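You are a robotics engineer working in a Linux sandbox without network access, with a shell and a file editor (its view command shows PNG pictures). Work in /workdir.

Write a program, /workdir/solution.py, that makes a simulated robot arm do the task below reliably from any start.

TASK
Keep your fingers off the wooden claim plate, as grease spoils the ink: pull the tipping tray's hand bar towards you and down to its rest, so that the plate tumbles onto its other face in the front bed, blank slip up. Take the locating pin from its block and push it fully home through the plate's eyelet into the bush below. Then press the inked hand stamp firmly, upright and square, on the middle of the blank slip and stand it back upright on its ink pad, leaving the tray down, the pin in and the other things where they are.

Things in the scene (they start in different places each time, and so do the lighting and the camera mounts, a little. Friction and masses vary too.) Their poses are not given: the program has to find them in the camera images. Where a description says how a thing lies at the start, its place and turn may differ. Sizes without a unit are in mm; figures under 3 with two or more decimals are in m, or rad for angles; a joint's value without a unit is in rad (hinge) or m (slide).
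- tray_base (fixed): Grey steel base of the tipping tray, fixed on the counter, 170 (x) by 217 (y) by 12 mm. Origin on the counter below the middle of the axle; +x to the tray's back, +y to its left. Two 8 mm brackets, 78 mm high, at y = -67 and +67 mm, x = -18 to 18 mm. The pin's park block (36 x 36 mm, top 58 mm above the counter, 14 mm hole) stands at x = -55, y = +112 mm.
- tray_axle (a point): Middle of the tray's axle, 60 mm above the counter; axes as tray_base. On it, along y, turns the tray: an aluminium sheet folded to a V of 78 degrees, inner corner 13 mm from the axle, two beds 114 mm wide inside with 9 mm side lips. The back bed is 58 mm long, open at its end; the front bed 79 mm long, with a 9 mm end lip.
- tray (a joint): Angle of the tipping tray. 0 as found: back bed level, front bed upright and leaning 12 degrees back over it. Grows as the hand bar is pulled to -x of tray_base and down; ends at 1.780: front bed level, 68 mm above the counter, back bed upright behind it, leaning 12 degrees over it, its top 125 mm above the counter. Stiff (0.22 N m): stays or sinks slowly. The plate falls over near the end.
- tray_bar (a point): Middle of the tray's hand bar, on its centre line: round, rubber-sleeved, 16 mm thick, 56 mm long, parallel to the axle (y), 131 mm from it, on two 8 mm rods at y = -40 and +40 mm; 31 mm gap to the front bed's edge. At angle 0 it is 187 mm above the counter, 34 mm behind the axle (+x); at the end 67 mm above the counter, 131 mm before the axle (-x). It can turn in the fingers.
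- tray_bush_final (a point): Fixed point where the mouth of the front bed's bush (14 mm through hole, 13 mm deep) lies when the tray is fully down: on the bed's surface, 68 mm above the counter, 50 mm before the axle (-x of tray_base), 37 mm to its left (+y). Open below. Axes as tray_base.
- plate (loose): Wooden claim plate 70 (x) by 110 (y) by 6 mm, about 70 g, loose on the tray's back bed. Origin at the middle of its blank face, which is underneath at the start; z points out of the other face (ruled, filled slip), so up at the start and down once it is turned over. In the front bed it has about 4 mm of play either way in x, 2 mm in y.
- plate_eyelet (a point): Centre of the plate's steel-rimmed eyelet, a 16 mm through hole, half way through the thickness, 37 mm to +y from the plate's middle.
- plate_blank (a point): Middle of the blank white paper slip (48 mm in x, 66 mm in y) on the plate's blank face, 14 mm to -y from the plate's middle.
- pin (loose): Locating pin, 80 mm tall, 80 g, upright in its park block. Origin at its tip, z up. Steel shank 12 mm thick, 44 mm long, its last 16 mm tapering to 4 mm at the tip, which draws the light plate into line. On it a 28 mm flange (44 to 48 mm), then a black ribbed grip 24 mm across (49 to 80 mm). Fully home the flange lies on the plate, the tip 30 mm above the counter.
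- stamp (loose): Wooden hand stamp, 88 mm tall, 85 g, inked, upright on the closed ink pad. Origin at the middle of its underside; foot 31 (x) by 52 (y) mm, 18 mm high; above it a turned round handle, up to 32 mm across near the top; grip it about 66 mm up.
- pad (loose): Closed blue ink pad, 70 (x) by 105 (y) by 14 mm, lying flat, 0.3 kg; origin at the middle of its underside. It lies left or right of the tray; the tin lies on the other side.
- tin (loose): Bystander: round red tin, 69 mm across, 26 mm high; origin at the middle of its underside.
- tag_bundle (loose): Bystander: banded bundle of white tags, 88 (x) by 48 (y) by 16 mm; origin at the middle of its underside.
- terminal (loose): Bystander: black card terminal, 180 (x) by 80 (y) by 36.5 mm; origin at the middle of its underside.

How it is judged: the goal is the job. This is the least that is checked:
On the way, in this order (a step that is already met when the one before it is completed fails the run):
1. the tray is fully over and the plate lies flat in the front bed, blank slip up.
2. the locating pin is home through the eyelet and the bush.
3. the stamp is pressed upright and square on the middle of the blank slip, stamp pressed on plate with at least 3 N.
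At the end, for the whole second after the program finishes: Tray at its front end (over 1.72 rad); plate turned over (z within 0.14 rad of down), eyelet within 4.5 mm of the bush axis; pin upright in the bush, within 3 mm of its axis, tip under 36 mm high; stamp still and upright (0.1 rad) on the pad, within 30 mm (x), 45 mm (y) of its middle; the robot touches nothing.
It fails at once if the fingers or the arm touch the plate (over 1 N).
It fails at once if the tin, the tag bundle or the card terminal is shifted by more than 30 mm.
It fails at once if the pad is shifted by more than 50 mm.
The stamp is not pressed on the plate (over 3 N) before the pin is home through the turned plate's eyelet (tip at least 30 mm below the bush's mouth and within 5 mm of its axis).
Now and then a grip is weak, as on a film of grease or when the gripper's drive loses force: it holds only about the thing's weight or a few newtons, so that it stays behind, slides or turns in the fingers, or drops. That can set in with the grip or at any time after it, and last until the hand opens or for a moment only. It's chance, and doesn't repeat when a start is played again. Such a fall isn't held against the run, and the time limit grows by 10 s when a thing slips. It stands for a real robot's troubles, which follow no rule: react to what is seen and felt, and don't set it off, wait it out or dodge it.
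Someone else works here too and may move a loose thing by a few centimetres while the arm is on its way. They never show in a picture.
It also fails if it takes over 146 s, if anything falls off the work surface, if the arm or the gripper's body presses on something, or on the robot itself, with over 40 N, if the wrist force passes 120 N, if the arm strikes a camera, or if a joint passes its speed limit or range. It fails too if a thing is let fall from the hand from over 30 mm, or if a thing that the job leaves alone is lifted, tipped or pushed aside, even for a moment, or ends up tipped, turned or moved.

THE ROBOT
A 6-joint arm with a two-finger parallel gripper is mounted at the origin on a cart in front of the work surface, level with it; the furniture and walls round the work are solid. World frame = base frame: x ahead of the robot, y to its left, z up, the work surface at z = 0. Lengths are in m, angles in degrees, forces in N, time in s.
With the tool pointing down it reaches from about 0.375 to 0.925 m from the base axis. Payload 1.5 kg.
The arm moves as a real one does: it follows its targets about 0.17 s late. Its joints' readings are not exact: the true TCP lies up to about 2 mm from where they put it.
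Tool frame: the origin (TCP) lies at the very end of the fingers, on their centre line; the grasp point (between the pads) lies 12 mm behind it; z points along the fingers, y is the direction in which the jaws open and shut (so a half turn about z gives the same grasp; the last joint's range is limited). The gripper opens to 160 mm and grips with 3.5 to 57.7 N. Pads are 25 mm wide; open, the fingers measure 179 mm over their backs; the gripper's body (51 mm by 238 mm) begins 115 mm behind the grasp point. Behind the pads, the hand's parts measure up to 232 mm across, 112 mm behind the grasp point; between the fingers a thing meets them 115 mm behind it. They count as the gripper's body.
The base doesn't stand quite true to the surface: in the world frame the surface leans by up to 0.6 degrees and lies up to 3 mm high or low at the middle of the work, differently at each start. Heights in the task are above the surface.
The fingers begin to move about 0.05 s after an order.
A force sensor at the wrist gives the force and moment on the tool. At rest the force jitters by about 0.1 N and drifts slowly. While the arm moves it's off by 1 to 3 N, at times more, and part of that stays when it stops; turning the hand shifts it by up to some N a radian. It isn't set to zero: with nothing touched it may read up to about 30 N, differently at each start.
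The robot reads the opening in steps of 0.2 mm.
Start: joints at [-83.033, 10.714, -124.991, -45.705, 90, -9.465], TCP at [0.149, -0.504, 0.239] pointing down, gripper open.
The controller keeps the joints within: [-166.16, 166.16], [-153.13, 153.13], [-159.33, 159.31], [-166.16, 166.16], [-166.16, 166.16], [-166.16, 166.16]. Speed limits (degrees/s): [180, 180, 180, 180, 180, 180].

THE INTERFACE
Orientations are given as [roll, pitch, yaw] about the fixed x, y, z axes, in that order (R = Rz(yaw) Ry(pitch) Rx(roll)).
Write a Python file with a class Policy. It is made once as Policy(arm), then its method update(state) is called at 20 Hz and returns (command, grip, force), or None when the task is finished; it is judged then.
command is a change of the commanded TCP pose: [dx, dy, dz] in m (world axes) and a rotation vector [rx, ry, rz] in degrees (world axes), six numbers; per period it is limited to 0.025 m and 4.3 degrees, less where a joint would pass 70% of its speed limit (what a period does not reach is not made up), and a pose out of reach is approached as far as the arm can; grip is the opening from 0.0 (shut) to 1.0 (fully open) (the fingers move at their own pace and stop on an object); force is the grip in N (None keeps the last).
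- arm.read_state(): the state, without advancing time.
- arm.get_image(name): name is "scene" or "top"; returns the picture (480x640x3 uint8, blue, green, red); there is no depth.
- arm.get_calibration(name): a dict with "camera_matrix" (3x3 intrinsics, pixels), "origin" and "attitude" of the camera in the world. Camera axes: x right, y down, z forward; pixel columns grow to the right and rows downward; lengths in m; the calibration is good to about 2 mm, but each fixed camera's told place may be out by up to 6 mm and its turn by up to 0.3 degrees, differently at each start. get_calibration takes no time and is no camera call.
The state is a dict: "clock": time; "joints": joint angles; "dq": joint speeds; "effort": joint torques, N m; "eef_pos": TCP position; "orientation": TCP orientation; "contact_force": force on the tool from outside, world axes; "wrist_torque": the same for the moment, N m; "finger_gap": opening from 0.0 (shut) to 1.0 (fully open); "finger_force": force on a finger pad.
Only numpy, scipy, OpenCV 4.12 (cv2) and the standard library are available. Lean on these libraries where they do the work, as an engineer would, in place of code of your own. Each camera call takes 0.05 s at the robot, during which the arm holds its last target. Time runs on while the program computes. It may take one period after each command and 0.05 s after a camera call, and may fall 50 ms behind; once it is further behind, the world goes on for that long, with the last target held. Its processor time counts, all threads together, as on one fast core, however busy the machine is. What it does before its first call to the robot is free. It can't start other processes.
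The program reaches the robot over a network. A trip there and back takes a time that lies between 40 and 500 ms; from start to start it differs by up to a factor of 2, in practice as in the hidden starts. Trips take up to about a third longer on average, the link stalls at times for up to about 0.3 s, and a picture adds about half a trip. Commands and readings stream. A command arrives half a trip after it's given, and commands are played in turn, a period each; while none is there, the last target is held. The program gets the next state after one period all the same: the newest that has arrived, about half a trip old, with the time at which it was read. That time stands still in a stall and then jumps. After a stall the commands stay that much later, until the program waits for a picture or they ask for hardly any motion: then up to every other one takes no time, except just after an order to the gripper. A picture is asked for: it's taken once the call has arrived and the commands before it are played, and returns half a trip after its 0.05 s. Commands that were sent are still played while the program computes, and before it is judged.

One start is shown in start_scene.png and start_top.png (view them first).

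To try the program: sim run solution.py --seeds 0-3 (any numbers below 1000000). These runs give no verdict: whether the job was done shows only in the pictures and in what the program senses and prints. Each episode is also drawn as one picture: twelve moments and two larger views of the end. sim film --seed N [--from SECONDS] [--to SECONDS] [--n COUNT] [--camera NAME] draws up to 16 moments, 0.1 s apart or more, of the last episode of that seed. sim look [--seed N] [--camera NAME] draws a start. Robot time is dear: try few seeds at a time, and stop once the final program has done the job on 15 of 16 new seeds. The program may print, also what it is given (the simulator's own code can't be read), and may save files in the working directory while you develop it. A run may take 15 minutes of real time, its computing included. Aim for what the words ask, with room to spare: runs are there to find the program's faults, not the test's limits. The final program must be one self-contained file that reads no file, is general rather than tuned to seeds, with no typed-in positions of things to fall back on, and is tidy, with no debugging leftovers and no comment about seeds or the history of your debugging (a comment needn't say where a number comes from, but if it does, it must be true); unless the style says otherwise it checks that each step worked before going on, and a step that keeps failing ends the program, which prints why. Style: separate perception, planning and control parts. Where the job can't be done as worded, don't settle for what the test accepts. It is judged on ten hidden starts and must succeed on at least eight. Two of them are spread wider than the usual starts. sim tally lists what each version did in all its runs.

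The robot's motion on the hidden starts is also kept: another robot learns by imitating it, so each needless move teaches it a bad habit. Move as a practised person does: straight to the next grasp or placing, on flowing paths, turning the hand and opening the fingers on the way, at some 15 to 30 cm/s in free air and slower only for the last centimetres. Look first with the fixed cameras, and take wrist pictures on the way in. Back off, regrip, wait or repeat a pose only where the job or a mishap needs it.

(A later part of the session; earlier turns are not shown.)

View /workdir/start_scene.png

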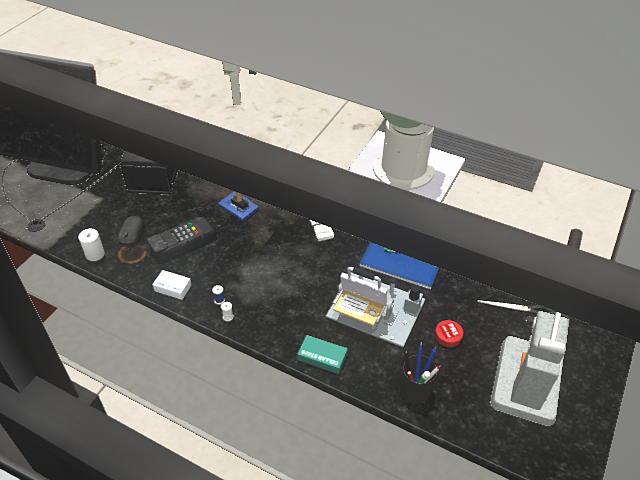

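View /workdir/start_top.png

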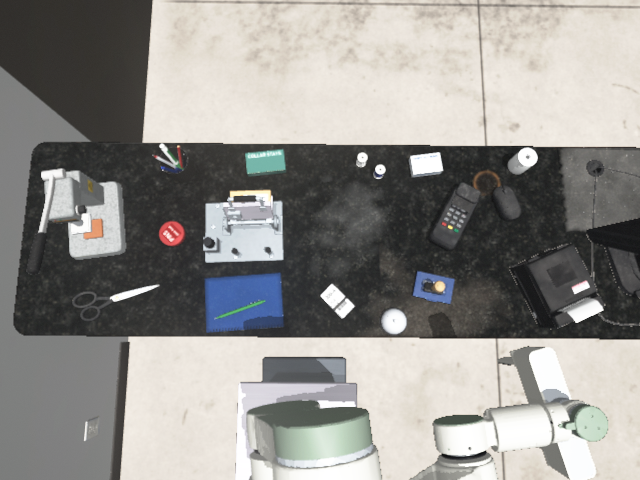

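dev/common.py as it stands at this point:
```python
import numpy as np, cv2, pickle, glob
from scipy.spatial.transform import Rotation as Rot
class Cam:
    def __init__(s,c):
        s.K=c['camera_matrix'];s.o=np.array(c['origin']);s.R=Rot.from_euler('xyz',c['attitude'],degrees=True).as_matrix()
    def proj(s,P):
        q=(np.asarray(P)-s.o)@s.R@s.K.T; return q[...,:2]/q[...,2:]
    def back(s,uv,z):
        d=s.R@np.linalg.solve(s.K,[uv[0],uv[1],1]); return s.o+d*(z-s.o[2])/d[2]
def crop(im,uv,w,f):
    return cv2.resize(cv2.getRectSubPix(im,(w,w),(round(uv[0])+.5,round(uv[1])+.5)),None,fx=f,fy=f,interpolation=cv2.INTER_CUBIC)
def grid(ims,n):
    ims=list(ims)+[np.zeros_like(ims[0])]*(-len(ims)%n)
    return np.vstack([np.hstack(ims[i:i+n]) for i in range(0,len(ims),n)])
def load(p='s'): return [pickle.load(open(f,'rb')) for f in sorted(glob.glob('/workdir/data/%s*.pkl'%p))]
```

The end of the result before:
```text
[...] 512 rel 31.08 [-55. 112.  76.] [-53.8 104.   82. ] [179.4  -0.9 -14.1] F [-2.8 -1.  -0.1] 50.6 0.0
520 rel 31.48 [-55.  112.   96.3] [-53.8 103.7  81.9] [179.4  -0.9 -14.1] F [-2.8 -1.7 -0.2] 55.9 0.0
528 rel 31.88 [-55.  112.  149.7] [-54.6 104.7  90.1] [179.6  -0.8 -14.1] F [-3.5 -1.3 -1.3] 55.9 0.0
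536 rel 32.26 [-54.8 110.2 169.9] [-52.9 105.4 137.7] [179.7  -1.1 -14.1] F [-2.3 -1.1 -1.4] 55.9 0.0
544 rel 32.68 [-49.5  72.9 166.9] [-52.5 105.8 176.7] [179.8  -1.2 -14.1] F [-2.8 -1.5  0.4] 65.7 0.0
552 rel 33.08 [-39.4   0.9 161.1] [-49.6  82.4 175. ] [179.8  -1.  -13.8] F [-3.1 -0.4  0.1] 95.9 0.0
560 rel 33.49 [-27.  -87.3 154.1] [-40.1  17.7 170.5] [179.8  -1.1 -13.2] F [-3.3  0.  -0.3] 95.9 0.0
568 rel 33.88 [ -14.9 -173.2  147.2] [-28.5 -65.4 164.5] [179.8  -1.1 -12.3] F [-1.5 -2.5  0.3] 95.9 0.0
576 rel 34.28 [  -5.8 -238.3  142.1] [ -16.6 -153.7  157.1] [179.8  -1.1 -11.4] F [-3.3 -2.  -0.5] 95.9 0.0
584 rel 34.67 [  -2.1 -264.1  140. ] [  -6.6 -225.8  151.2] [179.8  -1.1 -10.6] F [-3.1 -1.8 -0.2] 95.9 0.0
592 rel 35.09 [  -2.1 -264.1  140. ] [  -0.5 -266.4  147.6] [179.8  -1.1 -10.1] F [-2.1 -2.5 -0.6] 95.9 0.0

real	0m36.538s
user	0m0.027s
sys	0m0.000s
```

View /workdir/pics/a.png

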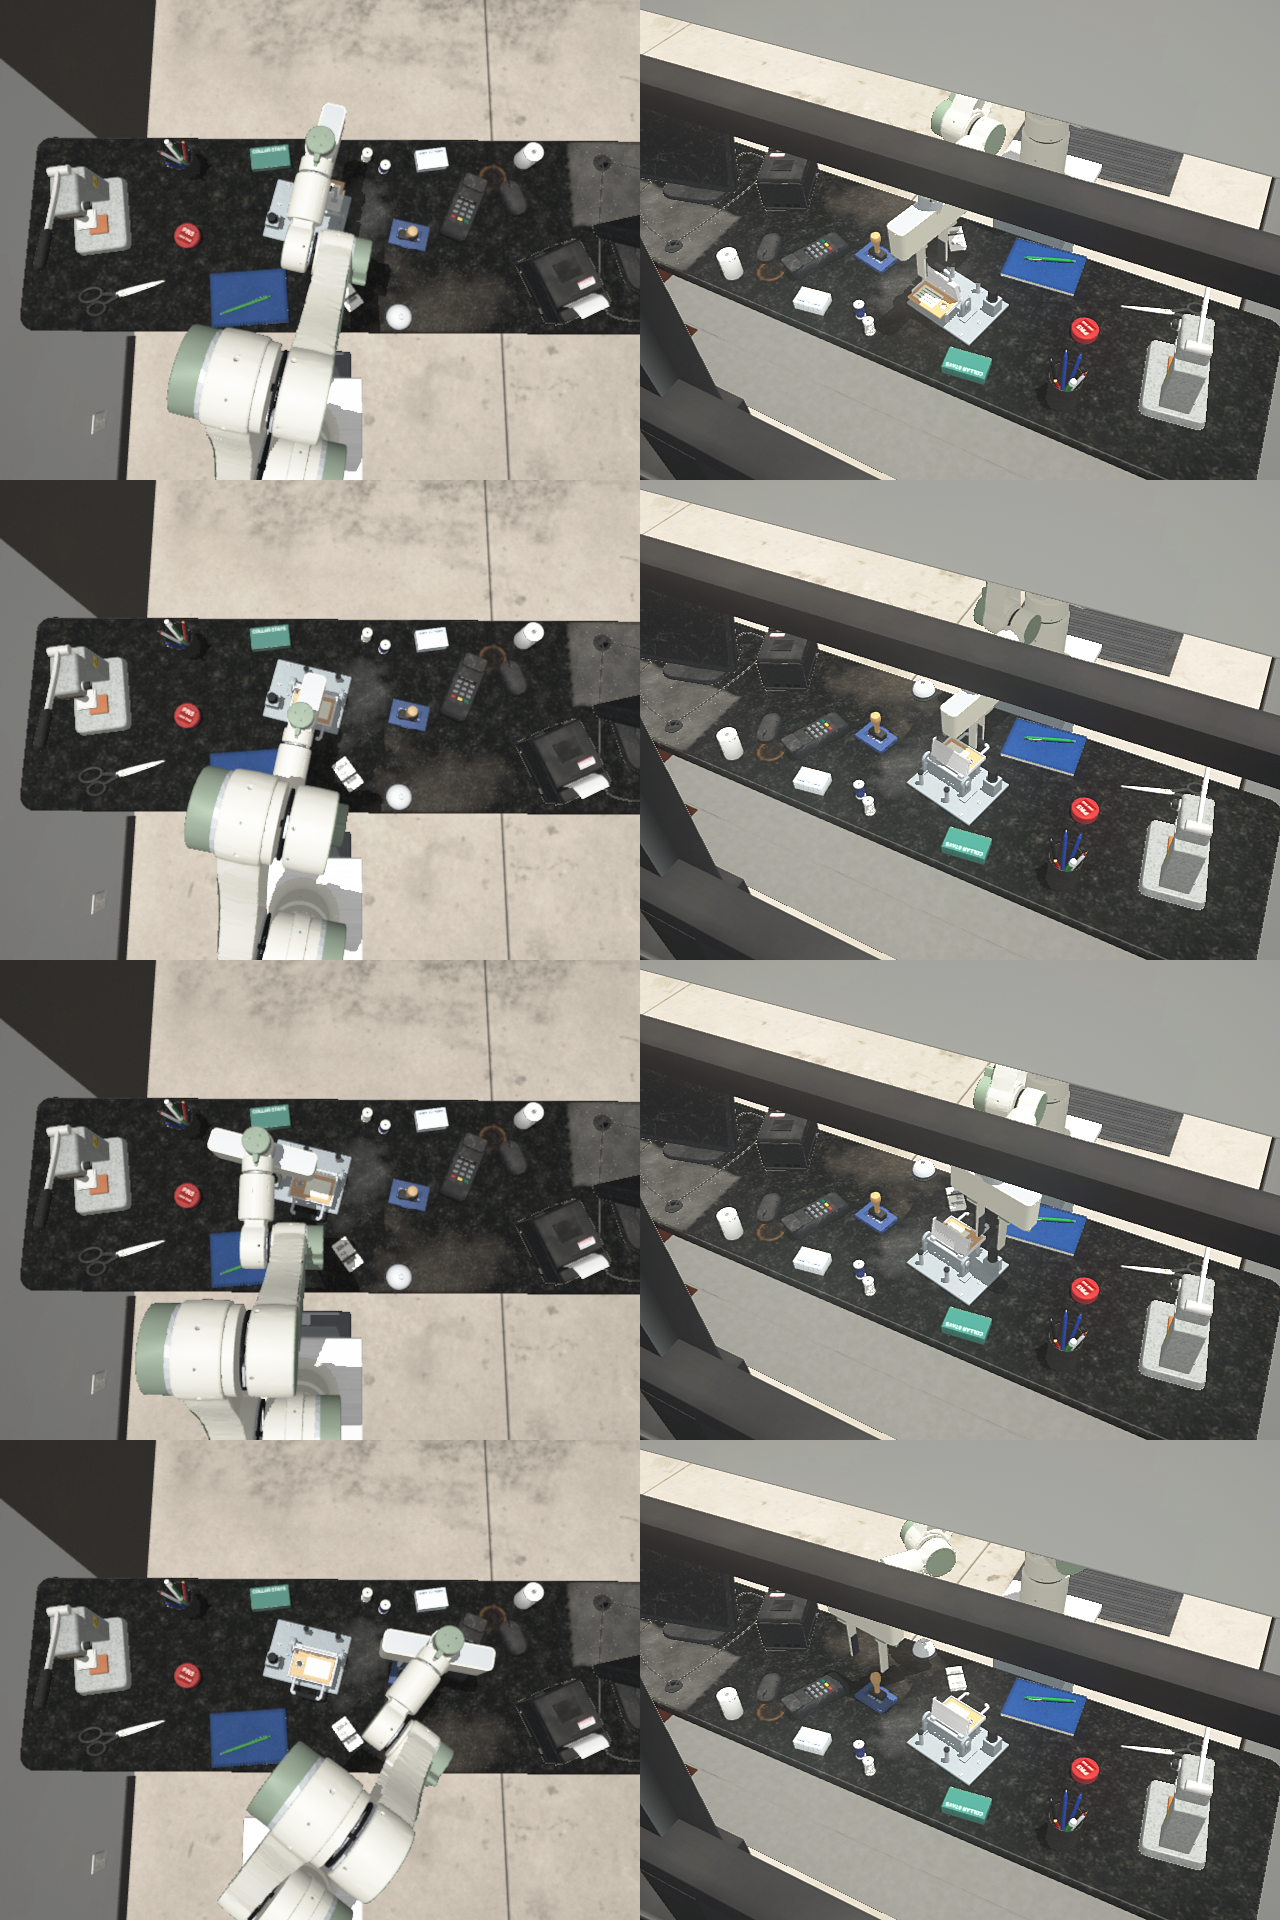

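```bash
cd /workdir; cat > dev/t2.py <<'E'
from common import *
np.set_printoptions(precision=1,suppress=True,linewidth=200)
D=load();log,pics=pickle.load(open('data/p1.pk','rb'))
items=[(d['top'],Cam(d['top_cal']),d['state']) for d in D]+[(p[1]['top'],Cam(D[0]['top_cal']),p[2]) for p in pics]
o=[];L=[]
for im,T,s in items:
    ax=Rot.from_euler('xyz',s['orientation'],degrees=True).as_matrix()[:,2]
    uv=T.proj(s['eef_pos']-ax*.38);f=im.astype(float)
    m=((f[...,1]-(f[...,0]+f[...,2])/2)>.065*f[...,1])&(f[...,1]>70)
    m=cv2.morphologyEx(m.astype(np.uint8),cv2.MORPH_OPEN,np.ones((3,3)))
    n,l,st,c=cv2.connectedComponentsWithStats(m);i=min((k for k in range(1,n) if st[k,4]>200),key=lambda k:np.linalg.norm(c[k]-uv))
    L.append((T,c[i],s,ax));o+=[crop(im,uv,70,3),crop(cv2.cvtColor(m*255,8),uv,70,3)]
    print(st[i,2:],[ (T.back(c[i],(s['eef_pos']-ax*h)[2])-(s['eef_pos']-ax*h))[:2]*1e3 for h in(.36,.38,.40,.42)])
cv2.imwrite('pics/a.png',grid(o,8))
o=[]
for d in D:
    g=cv2.GaussianBlur(cv2.cvtColor(d['scene'],6).astype(np.float32),(0,0),.8)
    r=cv2.morphologyEx(g,cv2.MORPH_GRADIENT,np.ones((5,5)))
    m=cv2.morphologyEx((r<4).astype(np.uint8),cv2.MORPH_OPEN,cv2.getStructuringElement(2,(11,11)))
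    m=cv2.dilate(m,cv2.getStructuringElement(2,(13,13)))
    im=d['scene'].copy();im[m>0,2]=140;o.append(im[130:400,150:550])
cv2.imwrite('pics/b.png',grid(o,4))
E
python3 dev/t2.py
```

View /workdir/pics/a.png

View /workdir/pics/b.png

```text
[  49   37 1175] [array([10.2, 30.2]), array([13.8, 40.6]), array([17.4, 51. ]), array([21. , 61.4])]
[  49   36 1121] [array([ 8.2, 22.8]), array([11.5, 32.8]), array([14.8, 42.8]), array([18.1, 52.8])]
[  48   35 1107] [array([10.3, 27.9]), array([13.5, 37.5]), array([16.6, 47.2]), array([19.8, 56.9])]
[ 43  35 999] [array([ 5. , 27.9]), array([ 8.2, 37.6]), array([11.3, 47.3]), array([14.5, 57. ])]
[  42   35 1000] [array([ 7.7, 22. ]), array([11.2, 31.7]), array([14.6, 41.3]), array([18.1, 51. ])]
[  43   37 1050] [array([ 3. , 32.1]), array([ 7.1, 42.4]), array([11.2, 52.8]), array([15.2, 63.1])]
[  43   36 1022] [array([ 8.4, 26.6]), array([12., 37.]), array([15.6, 47.4]), array([19.2, 57.8])]
[  46   34 1031] [array([ 8.4, 30.5]), array([11.9, 40.3]), array([15.4, 50.1]), array([18.9, 59.9])]
[ 42  35 996] [array([ 5., 24.]), array([ 8.2, 34.4]), array([11.4, 44.9]), array([14.7, 55.3])]
[  43   36 1047] [array([12.3, 29.7]), array([15.5, 39.7]), array([18.6, 49.8]), array([21.7, 59.9])]
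[  50   37 1222] [array([ 1.4, 28.8]), array([ 4.7, 39.2]), array([ 7.9, 49.6]), array([11.1, 60. ])]
[  49   37 1175] [array([10.1, 30.1]), array([13.7, 40.5]), array([17.3, 51. ]), array([20.9, 61.4])]
[ 30  40 764] [array([-17. ,  -1.1]), array([-24.3,  -1.6]), array([-31.6,  -2.1]), array([-38.9,  -2.6])]
[ 26  36 605] [array([-8.5, -2.3]), array([-12.2,  -3.5]), array([-15.9,  -4.7]), array([-19.6,  -5.8])]
[  49   61 1594] [array([ 15.2, -21.7]), array([  9.6, -24.3]), array([  3.9, -26.8]), array([ -1.7, -29.4])]
[ 27  38 664] [array([-9.4, -7.3]), array([-14.2, -10. ]), array([-19. , -12.7]), array([-23.8, -15.4])]
[ 32  36 778] [array([-9.4, 13.2]), array([-13.7,  18.1]), array([-18.,  23.]), array([-22.3,  27.9])]
```

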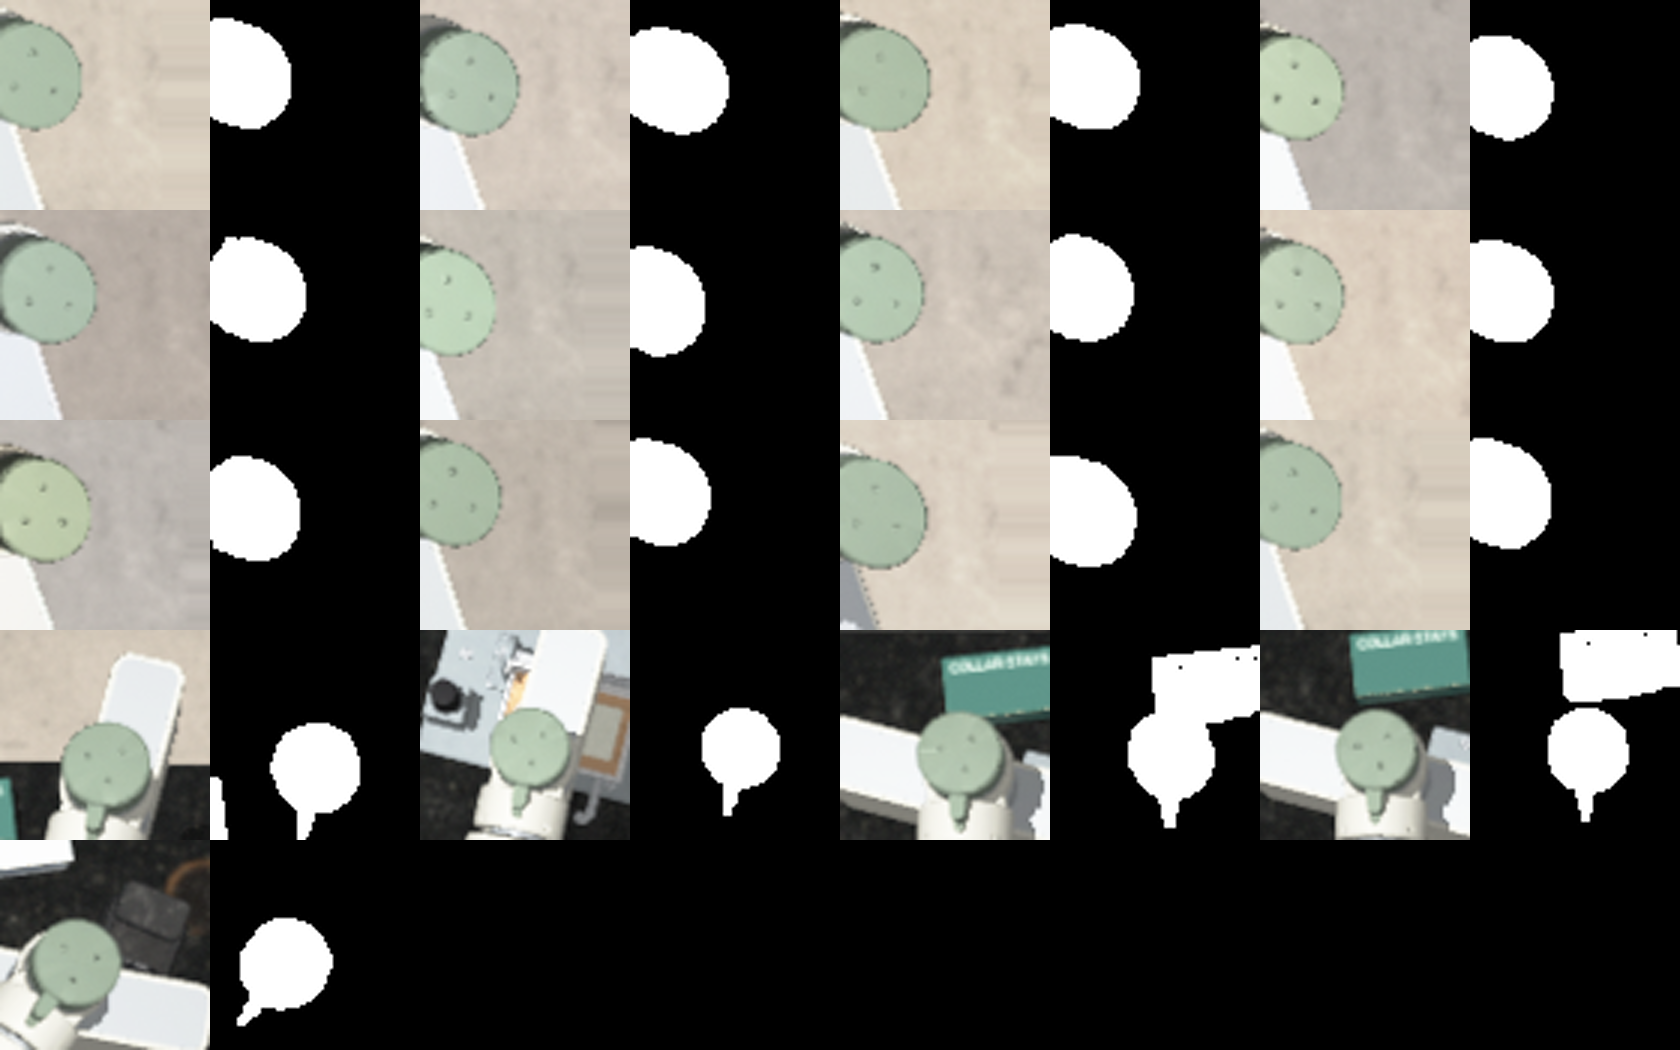

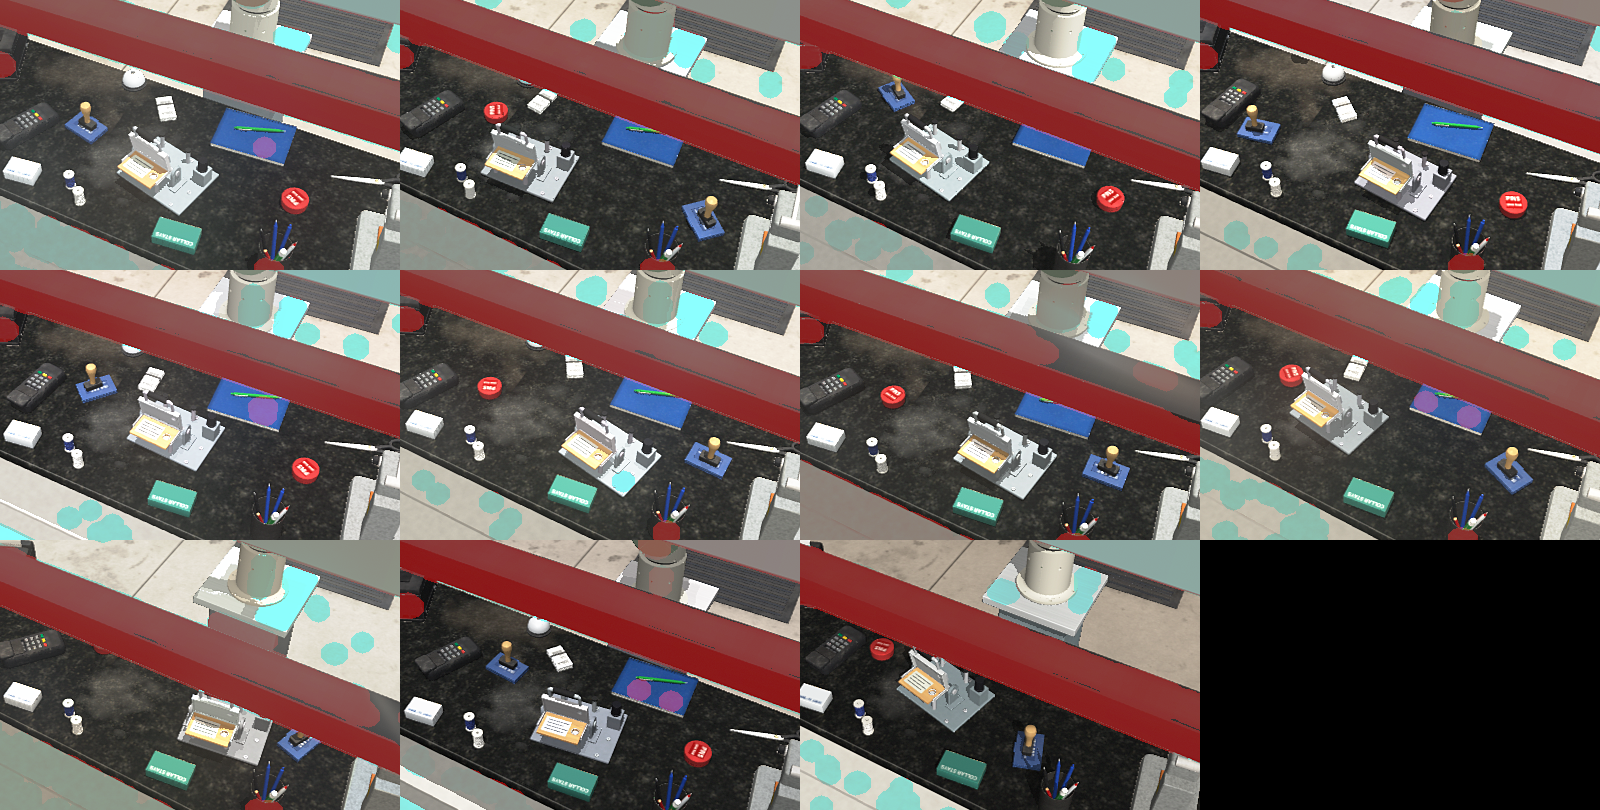

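```bash
cd /workdir; mkdir -p src; cat > src/a_head.py <<'E'
"""Turn the claim plate over in the tipping tray, pin it, stamp it and put the stamp back.

Perception (Camera, Eyes) finds the things in the two fixed cameras.
Planning (plan_path and the *_route functions) lays out the hand's paths.
Control (Hand) plays them and feels for contact; Policy runs and checks the steps.

Lengths are in m and angles in rad. A hand pose is [x, y, z, yaw, tilt]: the hand points down
with its jaws along y, is tilted about the jaws' line and is then turned about the vertical.
A place is [x, y, yaw] on the counter.
"""
from collections import namedtuple

import cv2
import numpy as np
from scipy.ndimage import gaussian_filter1d, map_coordinates
from scipy.optimize import least_squares
from scipy.spatial.transform import Rotation

# ----------------------------------------------------------------------------- Geometry

# The robot.
PERIOD = 0.05
HOME = np.array([0.1486, -0.5035, 0.2386, np.radians(-73.568), 0.0])  # first commanded pose
STROKE = 0.160
CAP_HEIGHT, CAP_RADIUS = 0.330, 0.029  # the green cap on the wrist, behind the TCP

# The tray, in the frame of its base.
BASE_MIDDLE = np.array([-0.0175, 0.0265, 0.012])
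BASE_HALF = np.array([0.085, 0.1085])
AXLE_HEIGHT = 0.060
BAR_REACH, BAR_LEAN, BAR_WIDTH = 0.1313, 0.2616, 0.016
TRAY_END = 1.780
PARK = np.array([-0.055, 0.112, 0.014])  # the pin's tip, parked
BUSH = np.array([-0.050, 0.037, 0.030])  # the pin's tip, home
SLIP = np.array([-0.050, -0.014, 0.074])  # middle of the blank slip on the pinned plate

# The loose things.
PIN_WIDTH, PIN_HEIGHT = 0.024, 0.080
STAMP_WIDTH, STAMP_HEIGHT = 0.032, 0.088
PAD_HEIGHT = 0.014

UP = np.array([0.0, 0.0, 1.0])


class Failure(Exception):
    """The job cannot go on; the message says why."""


def turn(yaw):
    """Rotation matrix about the vertical."""
    c, s = np.cos(yaw), np.sin(yaw)
    return np.array([[c, -s, 0.0], [s, c, 0.0], [0.0, 0.0, 1.0]])


def to_world(place, points):
    return np.asarray(points) @ turn(place[2]).T + [place[0], place[1], 0.0]


def to_local(place, points):
    return (np.asarray(points) - [place[0], place[1], 0.0]) @ turn(place[2])


def nearest_half_turn(angle, reference):
    """The angle, give or take half turns, that is nearest to the reference."""
    return reference + (angle - reference + np.pi / 2) % np.pi - np.pi / 2


def bar_point(angle):
    """Middle of the hand bar in the base's frame, at an angle of the tray."""
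    lean = BAR_LEAN - angle
    return np.array([BAR_REACH * np.sin(lean), 0.0, AXLE_HEIGHT + BAR_REACH * np.cos(lean)])


E
cat > src/b_perc.py <<'E'
# ----------------------------------------------------------------------------- Perception

def box(size_x, size_y, bottom, top):
    return np.array([[i * size_x / 2, j * size_y / 2, z]
                     for i in (-1, 1) for j in (-1, 1) for z in (bottom, top)])


def lathe(*profile):
    """Points on a turned solid, from (height, radius) pairs."""
    angles = np.linspace(0, 2 * np.pi, 16, endpoint=False)
    return np.array([[r * np.cos(a), r * np.sin(a), z] for z, r in profile for a in angles])


# A shape is a list of convex solids in the order of painting, each with its tint.
DARK, BLUE, WOOD = np.array([[0.0, 0.0], [1.0, 0.0], [0.0, 1.0]])
PAD_SHAPE = [(box(0.070, 0.105, 0.002, PAD_HEIGHT), BLUE)]
STAMP_SHAPE = [(box(0.029, 0.050, 0.0, 0.018), DARK),
               (lathe((0.018, 0.008), (0.050, 0.009)), WOOD),
               (lathe((0.048, 0.009), (0.068, 0.0155), (0.080, 0.016), (0.088, 0.012)), WOOD)]


def placed(shape, place, height=0.0):
    return [(to_world(place, points) + height * UP, tint) for points, tint in shape]


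class Camera:
    """Pinhole model of a fixed camera."""

    def __init__(self, calibration):
        self.matrix = np.array(calibration["camera_matrix"], float)
        self.origin = np.array(calibration["origin"], float)
        self.axes = Rotation.from_euler("xyz", calibration["attitude"], degrees=True).as_matrix()

    def project(self, points):
        rays = (np.asarray(points) - self.origin) @ self.axes @ self.matrix.T
        return rays[..., :2] / rays[..., 2:]

    def locate(self, pixels, height):
        """The points at a given height that are seen in the pixels."""
        rays = np.insert(np.asarray(pixels, float), 2, 1.0, axis=-1)
        rays = rays @ np.linalg.inv(self.matrix).T @ self.axes.T
        return self.origin + rays * (height - self.origin[2]) / rays[..., 2:]

    def sample(self, layer, points):
        """Values of a one-channel picture at world points."""
        pixels = self.project(points)
        return map_coordinates(layer, [pixels[..., 1], pixels[..., 0]], np.float32, order=1)

    def shift(self, offset):
        """Correct the camera's place, so that all it sees moves by a level offset."""
        self.origin[:2] += offset[:2]


def level_grid(xs, ys, height):
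    return np.stack(np.broadcast_arrays(xs[:, None], ys[None, :], height), axis=-1)


def tints(image):
    """How blue and how wood-coloured each pixel is, from 0 to 1."""
    blue, green, red = cv2.split(image.astype(np.float32))
    wood = np.minimum((red - blue - 18) / 40, (green - blue - 4) / 16)
    return np.clip(np.dstack([(blue - red - 6) / 30, wood]), 0, 1)


def blobs(mask):
    """The pixels (column, row) of each connected patch of a mask, specks left out."""
    count, labels, stats, _ = cv2.connectedComponentsWithStats(mask.astype(np.uint8))
    return [np.argwhere(labels[y:y + h, x:x + w] == k)[:, ::-1] + [x, y]
            for k, (x, y, w, h, area) in zip(range(1, count), stats[1:]) if area >= 20]


def clear_view(image):
    """Mask of the pixels that no large, smooth surface (the window frame) stands in front of."""
    grey = cv2.GaussianBlur(image.mean(axis=2, dtype=np.float32), (0, 0), 0.8)
    smooth = cv2.morphologyEx(grey, cv2.MORPH_GRADIENT, np.ones((5, 5))) < 5
    smooth = cv2.erode(smooth.astype(np.uint8), np.ones((7, 7)))
    _, labels, stats, _ = cv2.connectedComponentsWithStats(smooth)
    large = smooth * (stats[labels, cv2.CC_STAT_AREA] > 1500)
    return cv2.dilate(large, cv2.getStructuringElement(cv2.MORPH_ELLIPSE, (19, 19))) == 0


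def wrist_cap_error(camera, image, state):
    """Where the robot says its wrist cap is, less where the camera sees it; zero if unseen."""
    axis = Rotation.from_euler("xyz", state["orientation"], degrees=True).apply(UP)
    cap = state["eef_pos"] - CAP_HEIGHT * axis
    blue, green, red = cv2.split(image.astype(np.float32))
    greenness = 1 - (blue + red + 2) / (2 * green + 2)
    # Only the rim's far half stands out against the floor.
    away = np.arctan2(*(cap - camera.origin)[1::-1])
    angles = away + np.linspace(-1.3, 1.3, 40)
    spokes = np.column_stack([np.cos(angles), np.sin(angles), 0 * angles])
    rays = cap + spokes[:, None] * np.arange(0.006, 0.052, 0.0005)[:, None]
    rim, _ = falling_edges(camera.sample(greenness, rays), rays, 0.05)
    if len(rim) < 25:
        return np.zeros(2)
    fit = least_squares(lambda c: np.linalg.norm(rim[:, :2] - c, axis=1) - CAP_RADIUS,
                        cap[:2], loss="soft_l1", f_scale=0.001)
    return cap[:2] - fit.x


def falling_edges(values, rays, contrast):
    """Where the values last fall through their middle along each ray, and which rays count."""
    inner, outer = values[:, :5].mean(axis=1), values[:, -5:].mean(axis=1)
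    excess = values - (inner + outer)[:, None] / 2
    rows = np.flatnonzero((inner - outer > contrast) & (excess[:, -1] < 0))
    after = values.shape[1] - np.argmax(excess[rows, ::-1] > 0, axis=1)
    high, low = excess[rows, after - 1], excess[rows, after]
    share = (high / (high - low))[:, None]
    return rays[rows, after - 1] * (1 - share) + rays[rows, after] * share, rows


def find_tray(camera, image):
    """Place of the tray's base: a light rectangle on the dark counter, with wood at its back."""
    step = 0.004
    xs, ys = np.arange(0.30, 1.0, step), np.arange(-0.65, 0.65, step)
    grid = level_grid(xs, ys, BASE_MIDDLE[2])
    grey = image.min(axis=2)
    plan = camera.sample(grey, grid)
    light = np.clip((plan - np.percentile(plan, 25) - 45) / 15, -1, 1).astype(np.float32)
    wood = camera.sample(tints(image)[..., 1], level_grid(xs, ys, SLIP[2]))
    span = step * np.arange(-42, 43)
    best_score, place = -np.inf, None
    for yaw in np.radians(np.arange(-60, 61, 3)):
        local = level_grid(span, span, 0.0) @ turn(yaw)
        outside = (np.abs(local[..., :2]) - BASE_HALF).max(axis=-1)
        outline = -np.sign(outside) * (np.abs(outside) < 0.016)
        plate = (np.abs(local + BASE_MIDDLE - [0.045, 0, 0])[..., :2] < [0.04, 0.06]).all(axis=-1)
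        score = cv2.filter2D(light, -1, outline / np.abs(outline).sum())
        score += np.minimum(3 * cv2.filter2D(wood, -1, plate / plate.sum()), 0.25)
        i, j = np.unravel_index(score.argmax(), score.shape)
        if score[i, j] > best_score:
            best_score = score[i, j]
            place = np.append((grid[i, j] - turn(yaw) @ BASE_MIDDLE)[:2], yaw)
    if best_score < 0.6:
        raise Failure("the tipping tray is not to be seen")
    for _ in range(3):
        place = fit_base_edges(camera, grey, place)
    return place


def fit_base_edges(camera, grey, place):
    """Refine the base's place on its outline."""
    feet, normals = [], []
    for axis, sign in ((0, 1), (0, -1), (1, 1), (1, -1)):
        normal, along = sign * np.eye(3)[axis], np.eye(3)[1 - axis]
        middle = BASE_MIDDLE + normal * BASE_HALF[axis]
        if normal @ (to_local(place, camera.origin) - middle) > 0:
            middle[2] /= 2  # this side face shows, about half as bright as the top
        for s in np.arange(0.006 - BASE_HALF[1 - axis], BASE_HALF[1 - axis] - 0.005, 0.002):
            feet.append(middle + s * along)
            normals.append(normal)
    feet, normals = np.array(feet), np.array(normals)
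    rays = to_world(place, feet[:, None] + normals[:, None] * np.linspace(-0.009, 0.009, 37)[:, None])
    edge, rows = falling_edges(camera.sample(grey, rays), rays, 35)
    if len(rows) < 100:
        raise Failure("too little of the tray base's outline is to be seen")
    return least_squares(lambda p: ((to_local(p, edge) - feet[rows]) * normals[rows]).sum(axis=1),
                         place, loss="cauchy", f_scale=0.0007).x


class Patch:
    """The part of a picture round a point, for matching shapes to its tints."""

    def __init__(self, camera, layers, middle, radius, visible=None):
        self.camera = camera
        centre = camera.project(middle)
        reach = radius * camera.matrix[0, 0] / np.linalg.norm(middle - camera.origin)
        mask = np.zeros(layers.shape[:2], np.uint8)
        cv2.circle(mask, (int(centre[0]), int(centre[1])), int(reach), 1, -1)
        rows, columns = np.nonzero(mask if visible is None else mask & visible)
        self.pixels = np.column_stack([columns, rows]).astype(float)
        self.seen = layers[rows, columns]

    def paint(self, shape):
        """The tints that a shape would give, with edges as soft as the camera's."""
        canvas = np.zeros(self.seen.shape)
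        for points, tint in shape:
            corners = self.camera.project(points)
            corners = corners[cv2.convexHull(corners.astype(np.float32), returnPoints=False)[:, 0]]
            normals = (np.roll(corners, -1, axis=0) - corners) @ [[0, -1], [1, 0]]
            normals /= np.linalg.norm(normals, axis=1, keepdims=True) + 1e-12
            outside = (normals @ self.pixels.T - (normals * corners).sum(axis=1)[:, None]).max(axis=0)
            canvas += np.clip(0.5 - outside / 1.4, 0, 1)[:, None] * (tint - canvas)
        return canvas

    def fit(self, shape_at, guesses):
        """The parameters for which shape_at matches best, refined from the best guess."""
        def error(parameters):
            return (self.paint(shape_at(parameters)) - self.seen).ravel()
        guess = min(guesses, key=lambda g: np.square(error(g)).sum())
        return least_squares(error, guess, x_scale="jac", ftol=1e-4, max_nfev=15).x

    def match(self, shape, tint):
        """How many pixels should show a tint, and the share of them that do."""
        expected = self.paint(shape) @ tint
        return expected.sum(), np.minimum(expected, self.seen @ tint).sum() / (expected.sum() + 1)


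def find_pad(camera, layers):
    """Rough place of the blue patch that has the ink pad's size, or None."""
    best_error, place = 0.03, None
    for blob in blobs(layers[..., 0] > 0.6):
        points = camera.locate(blob, PAD_HEIGHT)[:, :2].astype(np.float32)
        (x, y), (a, b), degrees = cv2.minAreaRect(points * 1000)
        error = np.hypot(min(a, b) - 70, max(a, b) - 105) / 1000
        if error < best_error:
            best_error = error
            place = np.array([x / 1000, y / 1000, np.radians(degrees + 90 * (a > b))])
    return place


def stamp_on_pad(places):
    return placed(PAD_SHAPE, places[:3]) + placed(STAMP_SHAPE, places[3:], PAD_HEIGHT)


E
cat > dev/t3.py <<'E'
import time
from common import load,grid,crop,pickle
exec(open('src/a_head.py').read()+open('src/b_perc.py').read())
np.set_printoptions(precision=1,suppress=True,linewidth=200);U=np.array([1e3,1e3,57.3])
o=[];fits=[];caps=[]
for d in load():
    T=Camera(d['top_cal']);S=Camera(d['scene_cal']);t=time.process_time()
    e=wrist_cap_error(T,d['top'],d['state']);tr=find_tray(T,d['top']);t1=time.process_time();caps.append(e)
    L=tints(d['top']);pad=find_pad(T,L)
    P=Patch(T,L,np.r_[pad[:2],.03],.085)
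    p=P.fit(stamp_on_pad,[np.r_[pad,to_world(pad,[x,y,0])[:2],pad[2]] for x in(-.01,0,.01) for y in (-.02,-.01,0,.01,.02)])
    Q=Patch(S,tints(d['scene']),np.r_[pad[:2],.04],.1,clear_view(d['scene']))
    q=Q.fit(stamp_on_pad,[p+[x,y,0,x,y,0] for x in np.arange(-.02,.021,.01) for y in np.arange(-.02,.021,.01)])
    print(e*1e3,tr*U,'|',p[3:]*U,(p[3:]-p[:3])*U,'scene-top pad',(q-p)[:3]*U,'stamp',(q-p)[3:]*U,np.r_[P.match(stamp_on_pad(p),WOOD),Q.match(stamp_on_pad(q),WOOD)]*[1,100,1,100],'%.2f %.2f'%(t1-t,time.process_time()-t1))
    for X,x in((P,p),(Q,q)):
        fits.append((X,x))
        for v in (X.seen,X.paint(stamp_on_pad(x))):
            im=np.zeros((480,640,3),np.uint8);ij=X.pixels.astype(int);im[ij[:,1],ij[:,0]]=v@[[255,80,0],[0,170,255]]
            o.append(crop(im,X.camera.project(np.r_[x[:2],.04]),54,4))
print(np.mean(caps,0)*1e3,np.std(caps,0)*1e3)
cv2.imwrite('pics/a.png',grid(o,8))
log,pics=pickle.load(open('data/p1.pk','rb'));T=Camera(load()[0]['top_cal'])
for CAP_HEIGHT in(.32,.325,.33,.335): print(CAP_HEIGHT,[wrist_cap_error(T,p[1]['top'],p[2])*1e3 for p in pics])
def sh(v):
    global STAMP_SHAPE,PAD_SHAPE
    v=v/1e3
    STAMP_SHAPE=[(box(v[0],v[1],v[13],v[2]),DARK),(lathe((v[14],v[3]),(.05,v[4])),WOOD),(lathe((v[5],v[4]),(.068,v[6]),(.08,v[7]),(v[15],v[8])),WOOD)]
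    PAD_SHAPE=[(box(v[9],v[10],v[11],.014),BLUE)]
    return np.concatenate([(X.paint(stamp_on_pad(x))-X.seen).ravel() for X,x in fits])
v=np.array([29,50,18,8,9,48,15.5,16,12,70,105,2,0,.1,18,88.])
for _ in range(4):
    v=least_squares(sh,v,max_nfev=8).x;print(v,(sh(v)**2).sum());fits=[(X,X.fit(stamp_on_pad,[x])) for X,x in fits]
for i in range(0,len(fits),2): print((fits[i+1][1]-fits[i][1])*np.r_[U,U])
E
OMP_NUM_THREADS=1 OPENBLAS_NUM_THREADS=1 python3 dev/t3.py
```

View /workdir/pics/a.png

```text
[ -4.3 -10.2] [609.  -37.5 -14.1] | [ 542.8 -289.3  174.3] [-2.6  4.8  7.6] scene-top pad [-15.7   5.4   0.4] stamp [-15.7   4.9 -12.6] [126.7  79.8 177.   89. ] 0.27 0.13
[-2.9 -3.5] [ 631.  -114.4    2.6] | [554.9 391.6 147.6] [-1.3  6.7 12.7] scene-top pad [6.7 2.1 0.4] stamp [  7.    2.7 -14.2] [143.9  66.2 216.8  89.4] 0.27 0.13
[-5.3 -9.1] [ 616.3 -124.1  -11.8] | [ 440.6 -327.9  152.9] [-4.1  5.4  3.7] scene-top pad [ 5.  14.1  0.2] stamp [  4.5  13.7 -15.4] [122.8  81.1  86.8  91. ] 0.26 0.09
[ -1.  -11.9] [593.5  79.6  -6.4] | [ 611.3 -344.1   17.3] [ 2.9 -8.2  6.7] scene-top pad [ 8.2 -5.7  1.1] stamp [ 8.9 -6.  -8.3] [128.7  67.6 181.8  87.3] 0.27 0.12
[-2.8 -5.6] [581.7 -16.7  -3.5] | [ 521.8 -282.8   51. ] [ 2.8 -7.2  1.5] scene-top pad [3.5 1.1 0.5] stamp [ 2.9 -0.6 -4. ] [119.2  70.3 170.8  91.5] 0.27 0.10
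[  2.9 -15.3] [607.   97.2 -12.4] | [494.5 366.4 171. ] [ 6.   3.2 -6.9] scene-top pad [-5.7 -6.4 -0.4] stamp [-6.9 -5.4  5.7] [146.5  68.  204.8  89.3] 0.27 0.12
[-3.7 -9.5] [606.9  64.4  -7.7] | [510.4 345.   -9.2] [ -3.9   1.7 -11.8] scene-top pad [-9.3  1.5 -0.5] stamp [-9.4  2.4  3.6] [146.5  68.3 213.9  85.1] 0.26 0.11
[ -2.9 -11.9] [ 582.3 -129.1  -10.2] | [513.7 366.8 153.1] [ 2.5 -6.8 -0.8] scene-top pad [-2.   4.3  0.2] stamp [-2.7  4.9 -7.3] [139.4  75.3 217.3  89.4] 0.27 0.13
[-0.7 -6.9] [589.9 135.7   8.1] | [513.6 342.1  72.4] [ 1.9 -3.6  1.1] scene-top pad [11.5  0.1  0.1] stamp [11.2  0.1 -1.1] [139.8  74.5  24.4  85.9] 0.28 0.09
[ -7.9 -12.4] [626.9  10.2   7.7] | [ 507.3 -251.8  179.9] [-5.4  0.9  5.2] scene-top pad [-4.8  7.   0.2] stamp [ -5.9   6.  -14.9] [119.6  75.3 175.4  80.9] 0.27 0.11
[ 4.  -8.9] [562.3 -90.9 -13.5] | [613.1 216.5 111.2] [-1.2 -3.   2.9] scene-top pad [ 4.5 -2.2  0.1] stamp [ 4.7 -1.7 -3.4] [134.9  68.2 206.3  87.8] 0.28 0.09
[-2.2 -9.6] [3.3 3.2]
0.32 [array([-2.5, -4.5]), array([-1.2,  0.8]), array([-1.3,  0.2]), array([0., 0.]), array([-6. ,  1.7]), array([-3. , -1.1])]
0.325 [array([-3.4, -7.3]), array([0.8, 0.9]), array([-0.2,  0.5]), array([0., 0.]), array([0., 0.]), array([-2.1, -2.5])]
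0.33 [array([ -4.3, -10.1]), array([2.8, 1. ]), array([0.9, 0.9]), array([0., 0.]), array([0., 0.]), array([-0.6, -3.8])]
0.335 [array([ -5.2, -12.9]), array([4.8, 1.2]), array([2. , 1.2]), array([0., 0.]), array([0., 0.]), array([ 0.6, -5.2])]
[ 26.3  49.3  16.3   6.2   7.4  43.1  14.2  14.1  14.5  72.2 106.2   2.7   0.    1.9  16.   81.5] 830.5330704342858
[ 25.4  49.7  16.1   6.5   7.6  43.5  14.4  14.1  14.3  72.1 106.1   2.7   0.    2.   16.5  81.8] 758.7328414769111
[ 25.3  49.8  16.1   6.5   7.5  43.5  14.5  14.1  14.3  72.1 106.1   2.7   0.    1.9  16.5  81.9] 755.6839259898017
[ 25.3  49.8  16.    6.5   7.6  43.7  14.5  14.1  14.2  72.1 106.1   2.7   0.    1.8  16.5  82. ] 755.5250117790774
[-15.7   5.6  -0.2 -16.3   4.6  -3.6]
[ 6.6  2.6 -0.1  6.8  2.4 -0.5]
[ 5.  14.4  0.   4.9 14.2 -7.2]
[ 8.1 -5.6  0.8  8.4 -5.9 -0.6]
[ 3.5  1.   0.5  2.6  0.2 -0.5]
[-5.6 -6.4 -0.2 -6.7 -5.8  2.7]
[-9.2  1.6 -0.2 -9.3  2.  -0.2]
[-2.1  4.5 -0.1 -2.8  4.5  4.3]
[11.2 -0.1  0.8 12.1 -0.  -2.9]
[-4.6  7.1 -0.1 -6.1  5.8 -3.8]
[ 4.7 -2.1  0.3  4.5 -2.  -2.2]
```

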